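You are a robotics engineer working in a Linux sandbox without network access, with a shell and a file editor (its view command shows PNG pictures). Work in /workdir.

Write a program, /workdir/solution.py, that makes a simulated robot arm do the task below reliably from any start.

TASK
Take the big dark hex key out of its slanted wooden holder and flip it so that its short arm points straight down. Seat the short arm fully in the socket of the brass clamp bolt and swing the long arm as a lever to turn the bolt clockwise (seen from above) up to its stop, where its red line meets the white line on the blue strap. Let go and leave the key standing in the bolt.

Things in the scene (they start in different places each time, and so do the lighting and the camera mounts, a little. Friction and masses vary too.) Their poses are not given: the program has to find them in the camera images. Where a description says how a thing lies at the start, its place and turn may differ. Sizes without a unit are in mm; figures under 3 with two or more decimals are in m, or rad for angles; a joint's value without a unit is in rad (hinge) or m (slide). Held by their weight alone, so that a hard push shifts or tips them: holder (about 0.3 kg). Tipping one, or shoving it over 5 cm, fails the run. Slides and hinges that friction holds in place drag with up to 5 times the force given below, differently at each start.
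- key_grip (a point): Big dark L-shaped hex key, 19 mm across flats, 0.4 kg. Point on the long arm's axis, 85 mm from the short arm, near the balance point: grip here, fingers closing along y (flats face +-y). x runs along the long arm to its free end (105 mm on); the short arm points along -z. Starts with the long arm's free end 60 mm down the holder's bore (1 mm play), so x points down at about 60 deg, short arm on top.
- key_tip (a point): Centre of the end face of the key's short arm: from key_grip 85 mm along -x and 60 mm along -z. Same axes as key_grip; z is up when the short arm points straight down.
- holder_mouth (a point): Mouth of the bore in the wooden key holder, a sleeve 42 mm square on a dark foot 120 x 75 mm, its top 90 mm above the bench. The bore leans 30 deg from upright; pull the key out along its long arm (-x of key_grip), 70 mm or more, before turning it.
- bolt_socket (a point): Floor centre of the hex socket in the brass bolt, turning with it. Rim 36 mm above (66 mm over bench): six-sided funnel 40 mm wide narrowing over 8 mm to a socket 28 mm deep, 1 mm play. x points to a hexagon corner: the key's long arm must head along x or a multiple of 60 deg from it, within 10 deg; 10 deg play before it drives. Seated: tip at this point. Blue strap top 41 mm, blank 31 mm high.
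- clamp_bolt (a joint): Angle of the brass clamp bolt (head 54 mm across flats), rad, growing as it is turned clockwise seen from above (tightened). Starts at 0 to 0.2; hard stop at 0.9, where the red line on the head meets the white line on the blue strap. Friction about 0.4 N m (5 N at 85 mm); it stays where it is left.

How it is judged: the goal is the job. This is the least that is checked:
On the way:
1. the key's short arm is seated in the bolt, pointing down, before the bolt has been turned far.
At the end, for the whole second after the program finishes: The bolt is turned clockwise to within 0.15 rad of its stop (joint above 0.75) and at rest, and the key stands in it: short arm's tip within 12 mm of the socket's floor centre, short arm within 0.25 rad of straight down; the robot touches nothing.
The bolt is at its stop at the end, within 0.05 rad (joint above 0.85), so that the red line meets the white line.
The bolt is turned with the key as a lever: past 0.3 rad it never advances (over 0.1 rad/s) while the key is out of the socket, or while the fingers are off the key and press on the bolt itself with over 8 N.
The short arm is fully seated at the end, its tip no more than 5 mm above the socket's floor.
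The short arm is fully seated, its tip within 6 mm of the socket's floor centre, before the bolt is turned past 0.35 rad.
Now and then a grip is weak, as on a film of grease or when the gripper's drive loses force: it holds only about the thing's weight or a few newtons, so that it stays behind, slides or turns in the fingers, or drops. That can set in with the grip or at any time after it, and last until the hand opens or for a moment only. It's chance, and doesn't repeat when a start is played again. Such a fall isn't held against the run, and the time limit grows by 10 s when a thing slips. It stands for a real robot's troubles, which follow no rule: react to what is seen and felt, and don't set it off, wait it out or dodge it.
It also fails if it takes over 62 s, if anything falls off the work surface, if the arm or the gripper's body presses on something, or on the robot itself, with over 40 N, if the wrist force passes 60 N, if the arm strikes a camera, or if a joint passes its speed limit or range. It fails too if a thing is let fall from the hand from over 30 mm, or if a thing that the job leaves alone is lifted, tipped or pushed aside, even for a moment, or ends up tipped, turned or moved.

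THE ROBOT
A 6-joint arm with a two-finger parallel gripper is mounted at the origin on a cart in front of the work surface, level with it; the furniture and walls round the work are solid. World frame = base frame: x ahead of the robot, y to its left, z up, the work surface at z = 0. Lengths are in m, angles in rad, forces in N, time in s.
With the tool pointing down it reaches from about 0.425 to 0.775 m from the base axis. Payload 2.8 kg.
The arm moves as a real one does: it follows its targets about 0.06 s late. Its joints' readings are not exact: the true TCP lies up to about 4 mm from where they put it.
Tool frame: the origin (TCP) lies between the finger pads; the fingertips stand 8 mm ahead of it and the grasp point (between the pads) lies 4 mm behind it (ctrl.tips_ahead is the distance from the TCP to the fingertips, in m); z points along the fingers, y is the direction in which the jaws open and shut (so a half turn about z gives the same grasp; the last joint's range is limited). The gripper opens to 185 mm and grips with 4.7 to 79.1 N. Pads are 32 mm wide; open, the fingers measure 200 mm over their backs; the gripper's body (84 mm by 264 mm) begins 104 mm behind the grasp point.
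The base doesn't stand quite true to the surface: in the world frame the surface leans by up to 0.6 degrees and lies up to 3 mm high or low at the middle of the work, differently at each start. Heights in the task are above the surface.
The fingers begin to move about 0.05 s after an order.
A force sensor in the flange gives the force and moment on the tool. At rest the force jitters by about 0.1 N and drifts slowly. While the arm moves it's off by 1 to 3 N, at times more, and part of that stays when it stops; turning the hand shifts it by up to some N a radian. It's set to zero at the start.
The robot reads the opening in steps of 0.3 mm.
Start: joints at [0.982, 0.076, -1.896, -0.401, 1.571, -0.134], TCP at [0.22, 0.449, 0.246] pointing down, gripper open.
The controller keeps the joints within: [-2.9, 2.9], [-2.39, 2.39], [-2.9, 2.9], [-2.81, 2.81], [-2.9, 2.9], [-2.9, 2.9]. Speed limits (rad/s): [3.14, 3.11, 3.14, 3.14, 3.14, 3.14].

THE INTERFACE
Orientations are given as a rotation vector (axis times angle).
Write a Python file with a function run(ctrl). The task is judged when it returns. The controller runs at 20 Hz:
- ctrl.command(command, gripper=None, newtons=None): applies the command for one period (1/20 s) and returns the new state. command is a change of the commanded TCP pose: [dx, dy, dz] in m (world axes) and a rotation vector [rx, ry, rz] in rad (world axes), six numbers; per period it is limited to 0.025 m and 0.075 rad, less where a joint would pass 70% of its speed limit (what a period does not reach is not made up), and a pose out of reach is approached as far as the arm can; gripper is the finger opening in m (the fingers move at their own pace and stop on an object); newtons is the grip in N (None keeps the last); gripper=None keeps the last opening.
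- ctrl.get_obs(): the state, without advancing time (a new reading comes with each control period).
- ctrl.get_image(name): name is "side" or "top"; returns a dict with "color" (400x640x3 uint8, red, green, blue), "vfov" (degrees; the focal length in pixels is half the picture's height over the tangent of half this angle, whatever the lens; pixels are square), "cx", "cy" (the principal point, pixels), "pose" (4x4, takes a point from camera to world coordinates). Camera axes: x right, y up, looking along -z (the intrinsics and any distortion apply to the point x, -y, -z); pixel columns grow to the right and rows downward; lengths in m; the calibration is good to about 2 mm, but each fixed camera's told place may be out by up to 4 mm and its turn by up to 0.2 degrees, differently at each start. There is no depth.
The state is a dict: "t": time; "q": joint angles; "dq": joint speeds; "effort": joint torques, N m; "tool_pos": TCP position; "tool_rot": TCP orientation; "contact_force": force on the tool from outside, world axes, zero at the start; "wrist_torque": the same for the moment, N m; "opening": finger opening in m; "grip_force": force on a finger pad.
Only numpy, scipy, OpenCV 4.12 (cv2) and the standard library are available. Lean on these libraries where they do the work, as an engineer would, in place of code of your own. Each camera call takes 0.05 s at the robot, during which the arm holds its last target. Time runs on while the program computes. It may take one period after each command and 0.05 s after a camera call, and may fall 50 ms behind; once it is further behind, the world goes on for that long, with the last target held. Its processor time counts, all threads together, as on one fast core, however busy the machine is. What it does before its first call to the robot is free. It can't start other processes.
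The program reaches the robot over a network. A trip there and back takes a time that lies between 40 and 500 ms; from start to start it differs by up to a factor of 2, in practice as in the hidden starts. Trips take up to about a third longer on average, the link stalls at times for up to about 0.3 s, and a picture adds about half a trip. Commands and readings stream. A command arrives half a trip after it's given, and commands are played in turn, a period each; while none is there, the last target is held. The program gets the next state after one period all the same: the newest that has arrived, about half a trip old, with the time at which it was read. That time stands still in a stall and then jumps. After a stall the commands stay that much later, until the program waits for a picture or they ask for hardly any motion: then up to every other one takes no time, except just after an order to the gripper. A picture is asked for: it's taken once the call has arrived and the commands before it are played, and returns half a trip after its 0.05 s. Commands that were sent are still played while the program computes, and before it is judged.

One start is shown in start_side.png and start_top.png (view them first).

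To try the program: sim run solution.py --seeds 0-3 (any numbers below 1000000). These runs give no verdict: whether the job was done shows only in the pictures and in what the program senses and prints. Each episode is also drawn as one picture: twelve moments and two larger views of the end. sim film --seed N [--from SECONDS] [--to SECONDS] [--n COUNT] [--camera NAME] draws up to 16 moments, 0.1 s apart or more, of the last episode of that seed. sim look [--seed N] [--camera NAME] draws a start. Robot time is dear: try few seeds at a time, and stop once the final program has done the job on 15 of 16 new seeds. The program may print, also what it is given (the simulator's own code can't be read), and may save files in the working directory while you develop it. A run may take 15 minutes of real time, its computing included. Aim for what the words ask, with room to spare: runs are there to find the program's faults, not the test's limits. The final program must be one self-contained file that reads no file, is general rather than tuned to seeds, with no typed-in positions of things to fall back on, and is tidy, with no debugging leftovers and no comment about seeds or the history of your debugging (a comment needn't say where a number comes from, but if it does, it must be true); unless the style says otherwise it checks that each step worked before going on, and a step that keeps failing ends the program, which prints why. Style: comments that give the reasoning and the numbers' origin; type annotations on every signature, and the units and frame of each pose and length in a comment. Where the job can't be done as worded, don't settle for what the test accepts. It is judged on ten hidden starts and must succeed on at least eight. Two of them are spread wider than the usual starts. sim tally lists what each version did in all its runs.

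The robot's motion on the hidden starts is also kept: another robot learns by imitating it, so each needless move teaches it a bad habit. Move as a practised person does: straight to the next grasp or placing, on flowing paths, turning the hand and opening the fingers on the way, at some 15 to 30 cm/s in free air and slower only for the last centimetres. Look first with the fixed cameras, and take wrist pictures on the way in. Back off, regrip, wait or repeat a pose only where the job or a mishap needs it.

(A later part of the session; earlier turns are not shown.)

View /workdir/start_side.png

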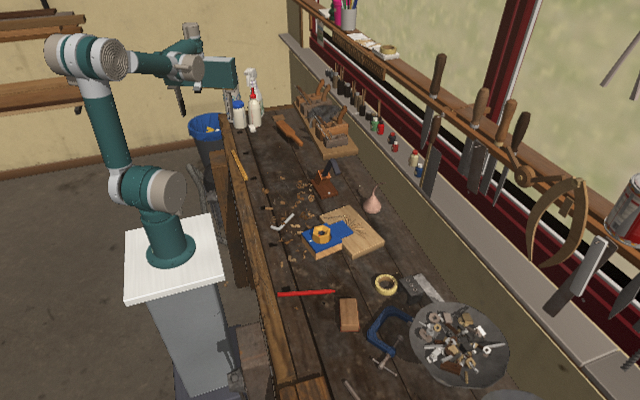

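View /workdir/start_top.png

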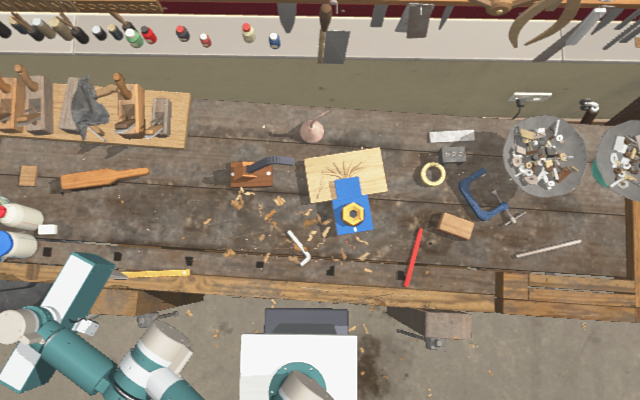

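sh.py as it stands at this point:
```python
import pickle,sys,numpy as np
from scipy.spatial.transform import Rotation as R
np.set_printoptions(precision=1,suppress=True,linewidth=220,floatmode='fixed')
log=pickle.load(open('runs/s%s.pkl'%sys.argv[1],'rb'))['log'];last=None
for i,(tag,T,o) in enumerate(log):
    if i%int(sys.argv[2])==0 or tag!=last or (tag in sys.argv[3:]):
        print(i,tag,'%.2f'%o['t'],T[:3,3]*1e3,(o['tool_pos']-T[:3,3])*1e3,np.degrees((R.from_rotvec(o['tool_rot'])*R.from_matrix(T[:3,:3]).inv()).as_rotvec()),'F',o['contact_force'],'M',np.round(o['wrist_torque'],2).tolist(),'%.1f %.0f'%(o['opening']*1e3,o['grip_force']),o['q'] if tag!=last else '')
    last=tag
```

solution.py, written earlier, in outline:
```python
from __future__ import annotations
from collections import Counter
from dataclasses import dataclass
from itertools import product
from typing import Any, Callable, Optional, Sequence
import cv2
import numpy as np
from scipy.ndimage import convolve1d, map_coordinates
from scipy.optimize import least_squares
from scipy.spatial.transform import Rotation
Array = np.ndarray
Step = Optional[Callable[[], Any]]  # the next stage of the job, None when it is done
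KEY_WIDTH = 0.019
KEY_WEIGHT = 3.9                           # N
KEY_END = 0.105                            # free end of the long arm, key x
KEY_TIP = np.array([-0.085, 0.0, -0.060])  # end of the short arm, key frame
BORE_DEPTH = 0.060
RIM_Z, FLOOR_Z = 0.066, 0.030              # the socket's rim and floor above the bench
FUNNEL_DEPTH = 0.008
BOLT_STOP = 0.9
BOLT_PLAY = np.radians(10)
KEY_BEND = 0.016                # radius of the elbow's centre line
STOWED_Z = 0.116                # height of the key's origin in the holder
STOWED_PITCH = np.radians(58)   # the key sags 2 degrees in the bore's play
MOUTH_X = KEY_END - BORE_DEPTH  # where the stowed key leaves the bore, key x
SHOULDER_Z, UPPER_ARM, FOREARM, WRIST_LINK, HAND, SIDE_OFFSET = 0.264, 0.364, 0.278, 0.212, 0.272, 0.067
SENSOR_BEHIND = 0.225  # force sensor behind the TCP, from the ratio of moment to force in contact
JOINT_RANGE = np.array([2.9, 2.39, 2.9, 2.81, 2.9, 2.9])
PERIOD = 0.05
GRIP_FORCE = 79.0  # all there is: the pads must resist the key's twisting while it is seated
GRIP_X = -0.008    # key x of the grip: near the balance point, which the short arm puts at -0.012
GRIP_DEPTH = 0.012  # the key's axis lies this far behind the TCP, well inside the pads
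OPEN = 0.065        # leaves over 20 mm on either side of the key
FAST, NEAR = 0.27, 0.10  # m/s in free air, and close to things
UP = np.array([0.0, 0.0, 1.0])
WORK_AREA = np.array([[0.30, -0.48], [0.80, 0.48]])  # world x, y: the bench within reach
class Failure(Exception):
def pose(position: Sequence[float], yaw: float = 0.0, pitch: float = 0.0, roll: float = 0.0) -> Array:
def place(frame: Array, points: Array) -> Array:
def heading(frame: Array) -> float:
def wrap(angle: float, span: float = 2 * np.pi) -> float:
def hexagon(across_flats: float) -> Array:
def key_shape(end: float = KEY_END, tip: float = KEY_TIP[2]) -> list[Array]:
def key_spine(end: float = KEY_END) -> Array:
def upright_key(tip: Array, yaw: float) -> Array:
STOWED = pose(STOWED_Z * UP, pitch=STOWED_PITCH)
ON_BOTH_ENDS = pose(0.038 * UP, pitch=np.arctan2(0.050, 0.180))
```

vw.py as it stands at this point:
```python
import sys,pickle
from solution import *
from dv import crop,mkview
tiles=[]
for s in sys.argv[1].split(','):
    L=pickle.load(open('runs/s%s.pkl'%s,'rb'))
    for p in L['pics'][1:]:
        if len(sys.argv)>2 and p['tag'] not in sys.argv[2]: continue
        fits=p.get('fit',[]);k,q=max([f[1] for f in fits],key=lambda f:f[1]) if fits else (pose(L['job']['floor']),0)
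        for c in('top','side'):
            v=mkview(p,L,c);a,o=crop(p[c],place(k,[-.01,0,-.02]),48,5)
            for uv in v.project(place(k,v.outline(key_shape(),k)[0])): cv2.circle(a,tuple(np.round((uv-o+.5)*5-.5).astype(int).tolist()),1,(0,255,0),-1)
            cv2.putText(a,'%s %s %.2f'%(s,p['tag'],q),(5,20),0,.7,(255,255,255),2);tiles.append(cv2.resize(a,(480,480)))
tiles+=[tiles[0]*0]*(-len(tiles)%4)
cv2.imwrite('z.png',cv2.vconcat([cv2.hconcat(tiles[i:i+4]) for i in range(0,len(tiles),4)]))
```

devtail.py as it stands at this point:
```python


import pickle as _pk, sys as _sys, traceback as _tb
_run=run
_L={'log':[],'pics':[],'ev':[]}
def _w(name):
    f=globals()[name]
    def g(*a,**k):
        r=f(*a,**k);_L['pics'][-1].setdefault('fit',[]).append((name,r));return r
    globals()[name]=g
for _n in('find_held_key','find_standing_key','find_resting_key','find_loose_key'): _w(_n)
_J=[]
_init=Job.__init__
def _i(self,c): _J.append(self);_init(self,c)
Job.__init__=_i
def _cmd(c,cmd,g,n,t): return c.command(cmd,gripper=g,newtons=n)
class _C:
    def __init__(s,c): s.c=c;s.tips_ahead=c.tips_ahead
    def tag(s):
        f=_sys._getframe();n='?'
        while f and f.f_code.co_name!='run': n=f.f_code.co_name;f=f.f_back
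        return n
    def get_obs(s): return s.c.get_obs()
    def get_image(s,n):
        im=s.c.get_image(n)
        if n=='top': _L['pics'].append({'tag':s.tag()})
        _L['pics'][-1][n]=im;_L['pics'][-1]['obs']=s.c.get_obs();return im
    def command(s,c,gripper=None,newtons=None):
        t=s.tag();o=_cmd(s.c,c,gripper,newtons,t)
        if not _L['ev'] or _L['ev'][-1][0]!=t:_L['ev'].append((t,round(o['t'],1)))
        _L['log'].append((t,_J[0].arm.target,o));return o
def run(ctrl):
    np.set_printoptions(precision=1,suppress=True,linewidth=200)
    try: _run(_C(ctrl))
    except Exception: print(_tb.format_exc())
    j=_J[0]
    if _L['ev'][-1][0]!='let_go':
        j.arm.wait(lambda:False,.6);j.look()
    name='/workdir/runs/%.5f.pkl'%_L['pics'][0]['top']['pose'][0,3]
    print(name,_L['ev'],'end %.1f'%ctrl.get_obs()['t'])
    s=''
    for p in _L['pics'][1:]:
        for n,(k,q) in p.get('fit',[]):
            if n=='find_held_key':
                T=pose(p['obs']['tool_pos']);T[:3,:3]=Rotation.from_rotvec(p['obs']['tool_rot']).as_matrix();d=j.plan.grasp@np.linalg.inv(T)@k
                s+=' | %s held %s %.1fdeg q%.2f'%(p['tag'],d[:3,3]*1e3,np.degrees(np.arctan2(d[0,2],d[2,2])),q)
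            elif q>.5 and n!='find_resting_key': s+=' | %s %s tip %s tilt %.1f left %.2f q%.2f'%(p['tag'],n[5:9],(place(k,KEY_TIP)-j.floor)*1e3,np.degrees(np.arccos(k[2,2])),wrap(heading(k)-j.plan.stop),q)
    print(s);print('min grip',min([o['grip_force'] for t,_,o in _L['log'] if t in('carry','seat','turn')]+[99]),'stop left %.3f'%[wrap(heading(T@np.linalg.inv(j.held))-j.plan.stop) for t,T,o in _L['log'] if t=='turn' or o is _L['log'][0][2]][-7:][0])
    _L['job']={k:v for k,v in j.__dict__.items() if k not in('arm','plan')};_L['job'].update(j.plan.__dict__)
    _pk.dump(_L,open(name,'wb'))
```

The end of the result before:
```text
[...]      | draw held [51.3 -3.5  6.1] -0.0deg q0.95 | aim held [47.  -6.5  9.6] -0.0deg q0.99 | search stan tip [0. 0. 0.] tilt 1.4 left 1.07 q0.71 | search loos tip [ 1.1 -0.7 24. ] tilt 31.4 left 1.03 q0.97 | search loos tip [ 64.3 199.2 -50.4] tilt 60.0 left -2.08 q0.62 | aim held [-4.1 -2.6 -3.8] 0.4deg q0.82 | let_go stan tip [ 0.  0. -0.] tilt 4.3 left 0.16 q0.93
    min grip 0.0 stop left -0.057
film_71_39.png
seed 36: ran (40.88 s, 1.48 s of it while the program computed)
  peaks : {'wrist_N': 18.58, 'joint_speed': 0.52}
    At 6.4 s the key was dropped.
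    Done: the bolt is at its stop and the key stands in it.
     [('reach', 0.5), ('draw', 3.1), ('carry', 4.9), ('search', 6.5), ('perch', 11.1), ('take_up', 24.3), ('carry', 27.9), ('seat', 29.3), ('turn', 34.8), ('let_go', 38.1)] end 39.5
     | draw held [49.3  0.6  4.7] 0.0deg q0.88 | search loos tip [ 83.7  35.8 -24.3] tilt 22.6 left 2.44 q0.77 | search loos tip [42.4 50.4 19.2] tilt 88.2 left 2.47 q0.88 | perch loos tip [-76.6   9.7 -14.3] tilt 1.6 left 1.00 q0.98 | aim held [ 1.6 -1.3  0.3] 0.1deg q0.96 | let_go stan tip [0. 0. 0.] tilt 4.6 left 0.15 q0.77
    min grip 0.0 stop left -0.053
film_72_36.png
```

```bash
cd /workdir; python3 sh.py 39 3 | grep -E "take_up" | tail -22| cut -c1-150; python3 vw.py 39,32 search,set_down
```

View /workdir/z.png

```text
Traceback (most recent call last):
  File "/workdir/sh.py", line 4, in <module>
    log=pickle.load(open('runs/s%s.pkl'%sys.argv[1],'rb'))['log'];last=None
        ~~~~~~~~~~~^^^^^^^^^^^^^^^^^^^^^^^^^^^^^^^^^^^^^^^
ModuleNotFoundError: No module named 'program'
Traceback (most recent call last):
  File "/workdir/vw.py", line 6, in <module>
    L=pickle.load(open('runs/s%s.pkl'%s,'rb'))
ModuleNotFoundError: No module named 'program'
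```

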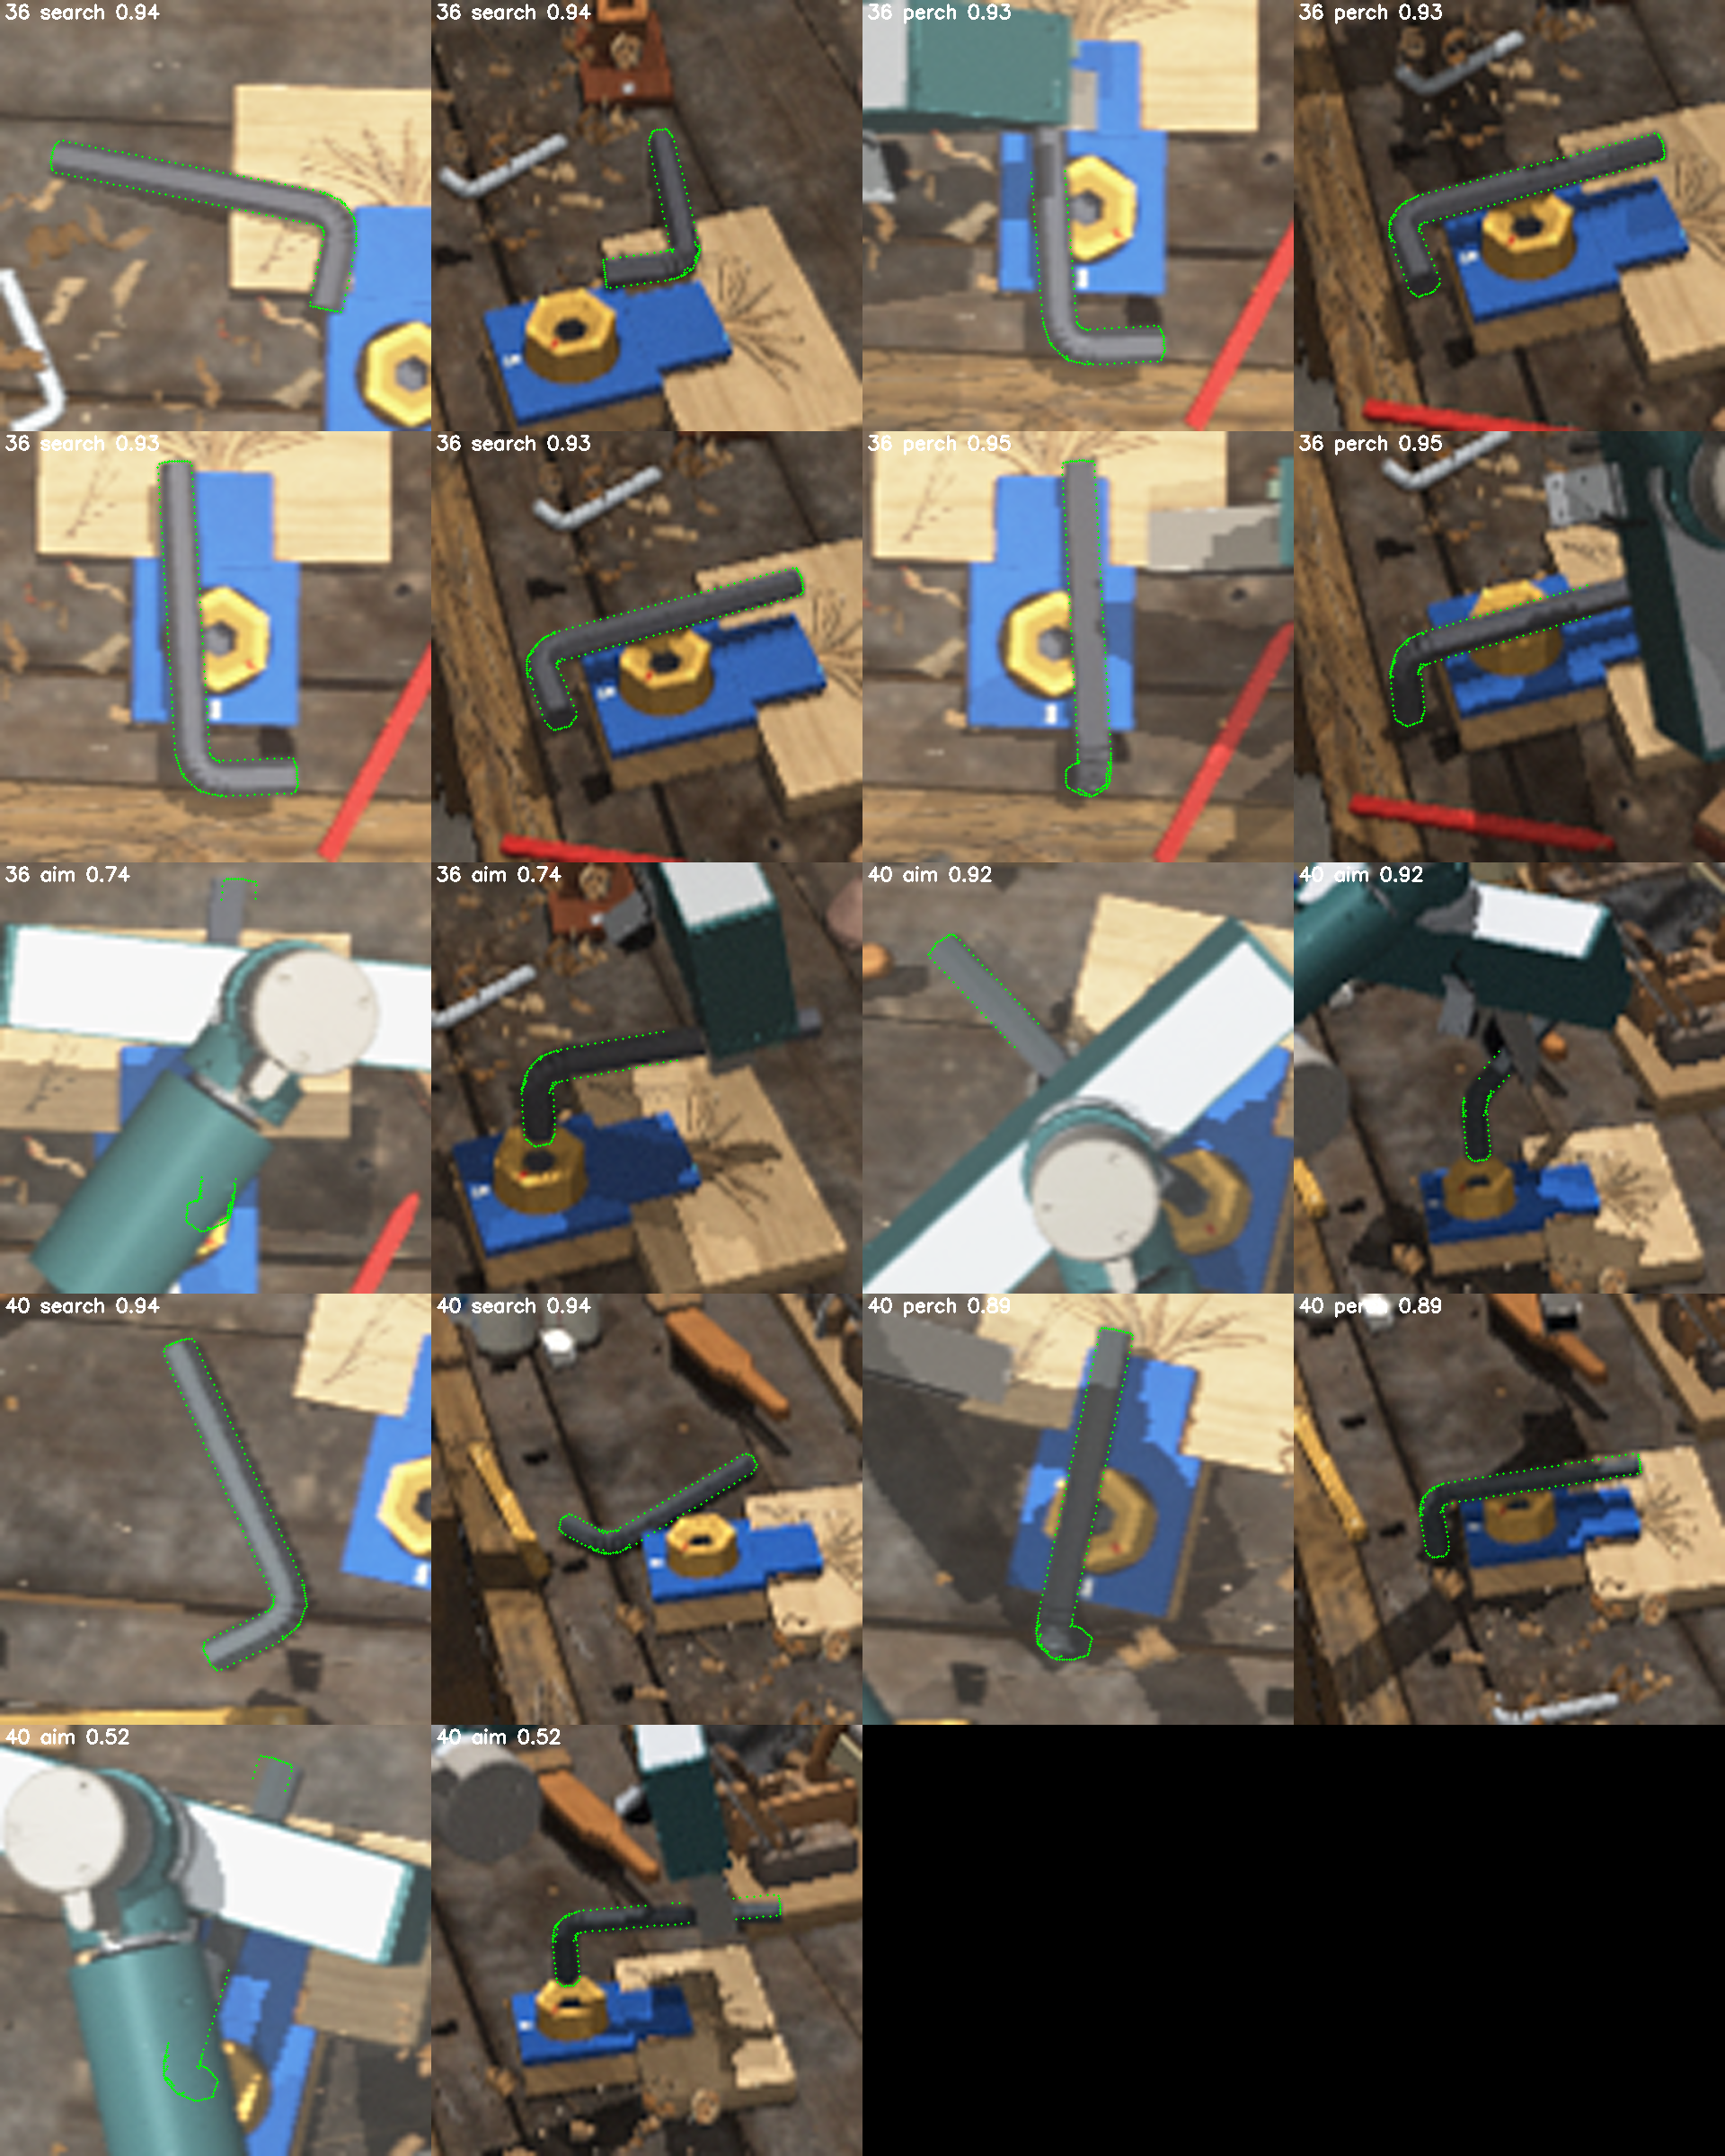

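```bash
cd /workdir; sed -i "s/if k not in('arm','plan')/if k not in('arm','plan','first_view')/" devtail.py; mkdir -p shim; echo "from solution import *" > shim/program.py; export PYTHONPATH=shim:.; python3 sh.py 39 3 | grep -E "take_up" | tail -22| cut -c1-150; python3 vw.py 39,32 search,set_down
```

View /workdir/z.png

```text
Traceback (most recent call last):
  File "/workdir/sh.py", line 4, in <module>
    log=pickle.load(open('runs/s%s.pkl'%sys.argv[1],'rb'))['log'];last=None
        ~~~~~~~~~~~^^^^^^^^^^^^^^^^^^^^^^^^^^^^^^^^^^^^^^^
  File "/workdir/shim/program.py", line 1, in <module>
    from solution import *
  File "/workdir/solution.py", line 20, in <module>
    import cv2
ModuleNotFoundError: No module named 'cv2'
Traceback (most recent call last):
  File "/workdir/vw.py", line 2, in <module>
    from solution import *
  File "/workdir/solution.py", line 20, in <module>
    import cv2
ModuleNotFoundError: No module named 'cv2'
```

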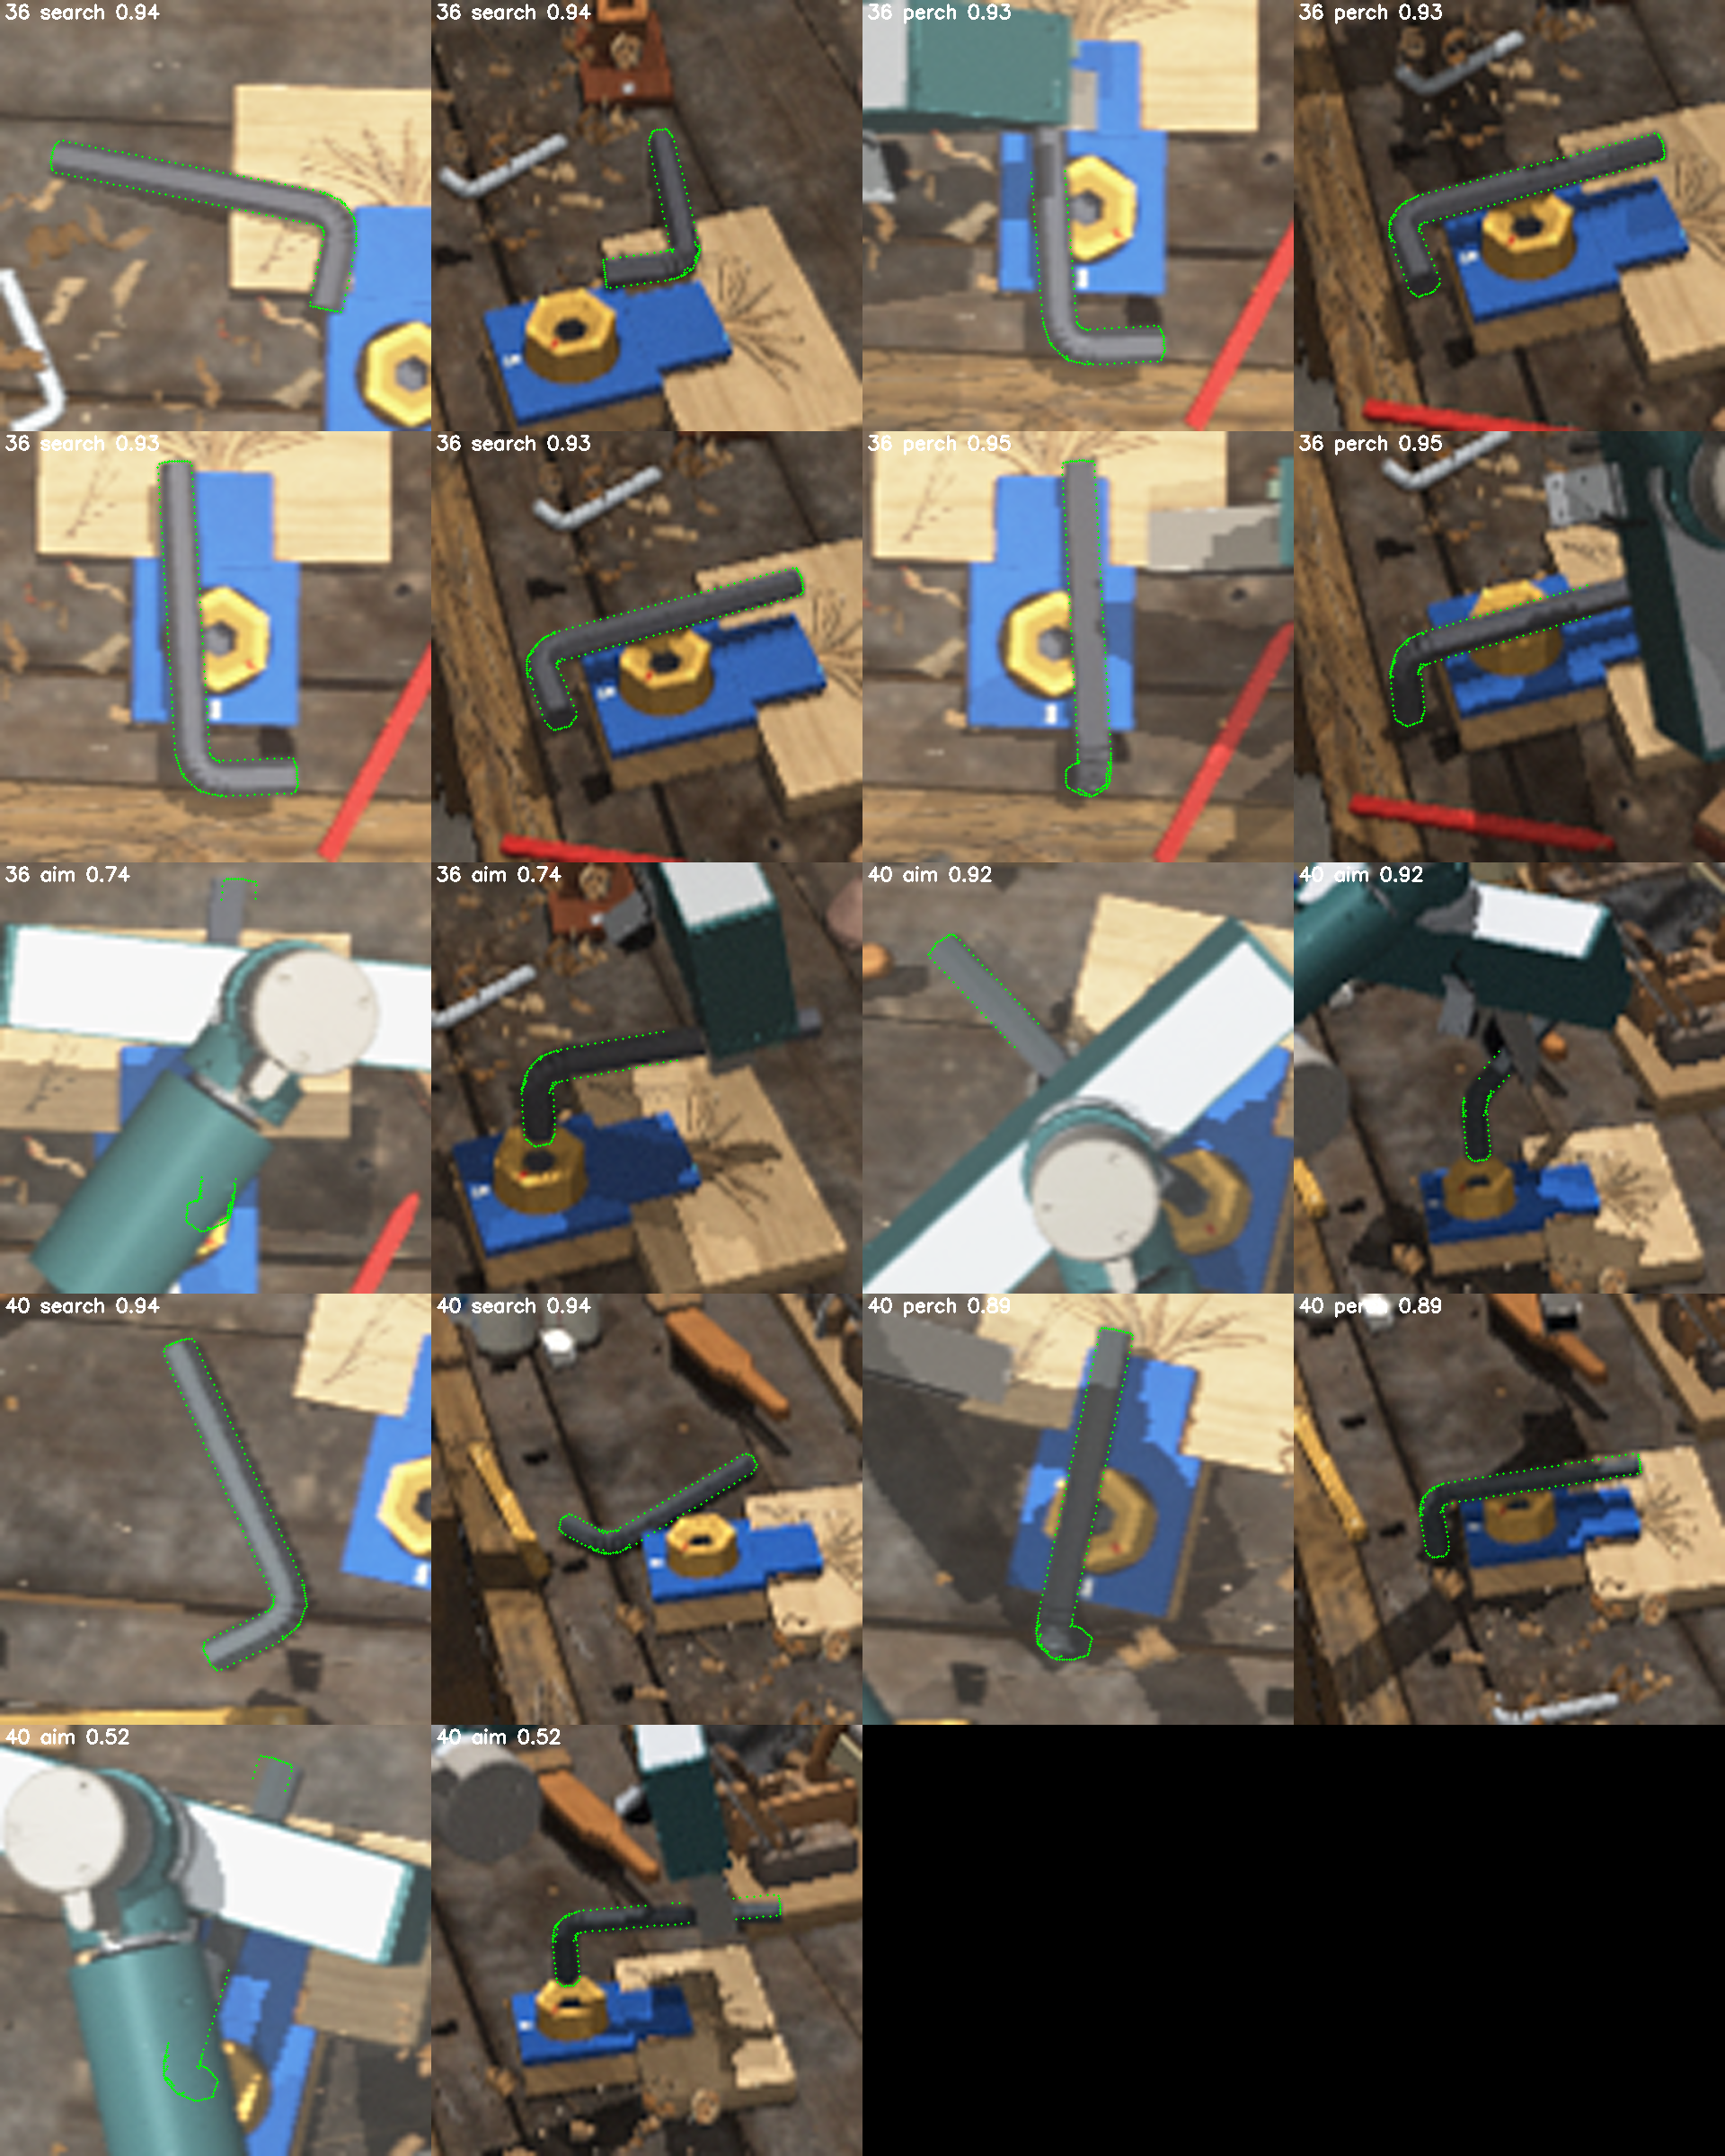

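```bash
cd /workdir; mv shim/program.py .; rm -r shim; python3 sh.py 39 3 | grep -E "take_up" | tail -22| cut -c1-150
```

```text
240 take_up 15.08 [530.8 338.3 177.1] [-42.8  15.3   9.9] [ 0.8 -0.1  0.4] F [ 1.0  1.0 -0.2] M [0.1, -0.01, 0.02] 42.1 0 
243 take_up 15.23 [568.2 325.0 168.9] [-42.9  15.2   9.8] [ 0.8 -0.1  0.4] F [1.4 0.6 0.0] M [0.11, -0.02, 0.01] 42.1 0 
246 take_up 15.38 [605.4 311.8 160.6] [-44.9  15.8  10.2] [ 0.8 -0.1  0.4] F [-1.1  1.3 -0.5] M [0.12, -0.02, 0.02] 42.1 0 
249 take_up 15.53 [634.4 301.5 148.1] [-36.6  12.8  14.3] [ 0.7 -0.1  0.3] F [ 0.4 -0.1  0.8] M [0.13, -0.03, 0.02] 42.1 0 
252 take_up 15.69 [640.7 299.3 124.3] [-6.3  2.6 26.6] [ 0.3 -0.3 -0.1] F [ 0.5 -0.1  1.3] M [0.11, -0.31, 0.05] 42.1 0 
255 take_up 15.83 [640.6 299.2  99.6] [ 2.8 -0.5 30.8] [ 0.2 -0.2 -0.3] F [0.7 0.2 0.1] M [0.15, -0.14, 0.01] 42.1 0 
258 take_up 15.98 [640.5 298.4  85.5] [ 2.4  0.0 19.7] [ 0.1 -0.1 -0.3] F [-0.6  1.0  0.6] M [0.19, -0.03, -0.0] 42.1 0 
261 take_up 16.13 [640.3 297.4  76.5] [ 1.7  0.7 11.5] [ 0.1  0.0 -0.2] F [-0.0 -0.3 -0.1] M [0.17, -0.04, -0.0] 42.1 0 
264 take_up 16.28 [640.1 296.4  67.5] [ 1.7  1.4 12.2] [ 0.1 -0.2 -0.1] F [-0.7  0.4  1.5] M [0.16, -0.04, 0.0] 42.1 0 
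267 take_up 16.38 [639.9 295.3  58.6] [ 1.4  2.2 15.7] [ 0.1 -0.2 -0.0] F [0.0 0.3 0.3] M [0.15, -0.03, -0.0] 42.1 0 
270 take_up 16.58 [639.7 294.3  49.7] [ 0.4  2.1 11.2] [ 0.1 -0.1  0.0] F [0.2 0.4 0.4] M [0.16, -0.03, -0.0] 42.1 0 
273 take_up 16.72 [639.5 293.3  40.8] [ 0.5  2.0 12.0] [ 0.1 -0.1  0.0] F [ 0.8 -0.5 -0.3] M [0.16, -0.03, -0.01] 42.1 0 
276 take_up 16.88 [639.3 292.6  34.4] [0.4 1.3 8.3] [ 0.1 -0.1  0.0] F [0.0 1.2 0.9] M [0.16, -0.03, -0.0] 42.1 0 
279 take_up 17.02 [639.3 292.4  33.3] [0.9 0.9 4.4] [ 0.1 -0.2  0.0] F [-30.7  -6.0  37.7] M [-2.91, 7.07, -1.34] 41.8 18 
282 take_up 17.17 [639.3 292.4  33.3] [1.2 0.8 4.3] [ 0.1 -0.3  0.0] F [-23.4  -7.1  31.7] M [-3.07, 5.24, -1.05] 41.1 16 
285 take_up 17.33 [639.3 292.4  33.3] [ 3.7 -0.7  4.5] [ 0.0 -0.7 -0.1] F [-12.1  -2.0  23.3] M [-1.38, 2.4, -1.52] 19.3 85 
288 take_up 17.48 [639.3 292.4  34.8] [ 3.7 -0.5  3.0] [ 0.1 -0.7 -0.1] F [-12.9  -1.0  23.2] M [-1.06, 2.72, -1.42] 19.3 86 
291 take_up 17.63 [639.3 292.4  48.6] [  3.2  -0.5 -10.6] [ 0.1 -0.6 -0.1] F [7.0 7.2 7.1] M [1.68, -1.85, -0.67] 19.0 79 
294 take_up 17.76 [639.3 292.4  70.8] [ -3.2  -2.3 -29.8] [-0.2  0.6 -0.0] F [ 1.7 -1.4 -9.9] M [0.58, -0.66, 0.35] 19.0 78 
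297 take_up 17.76 [639.3 292.4  93.3] [ -3.2  -2.3 -52.3] [-0.2  0.6 -0.0] F [ 1.7 -1.4 -9.9] M [0.58, -0.66, 0.35] 19.0 78 
300 take_up 18.08 [639.3 292.4 115.6] [ -0.9  -1.4 -46.9] [-0.0  0.2 -0.0] F [ 1.8  0.9 -5.5] M [0.58, -0.41, 0.04] 18.7 79 
303 take_up 18.23 [639.3 292.4 130.2] [ -2.6  -2.1 -46.8] [-0.2  0.6 -0.1] F [-0.2  0.5 -6.4] M [0.49, -0.2, 0.0] 18.7 79
```

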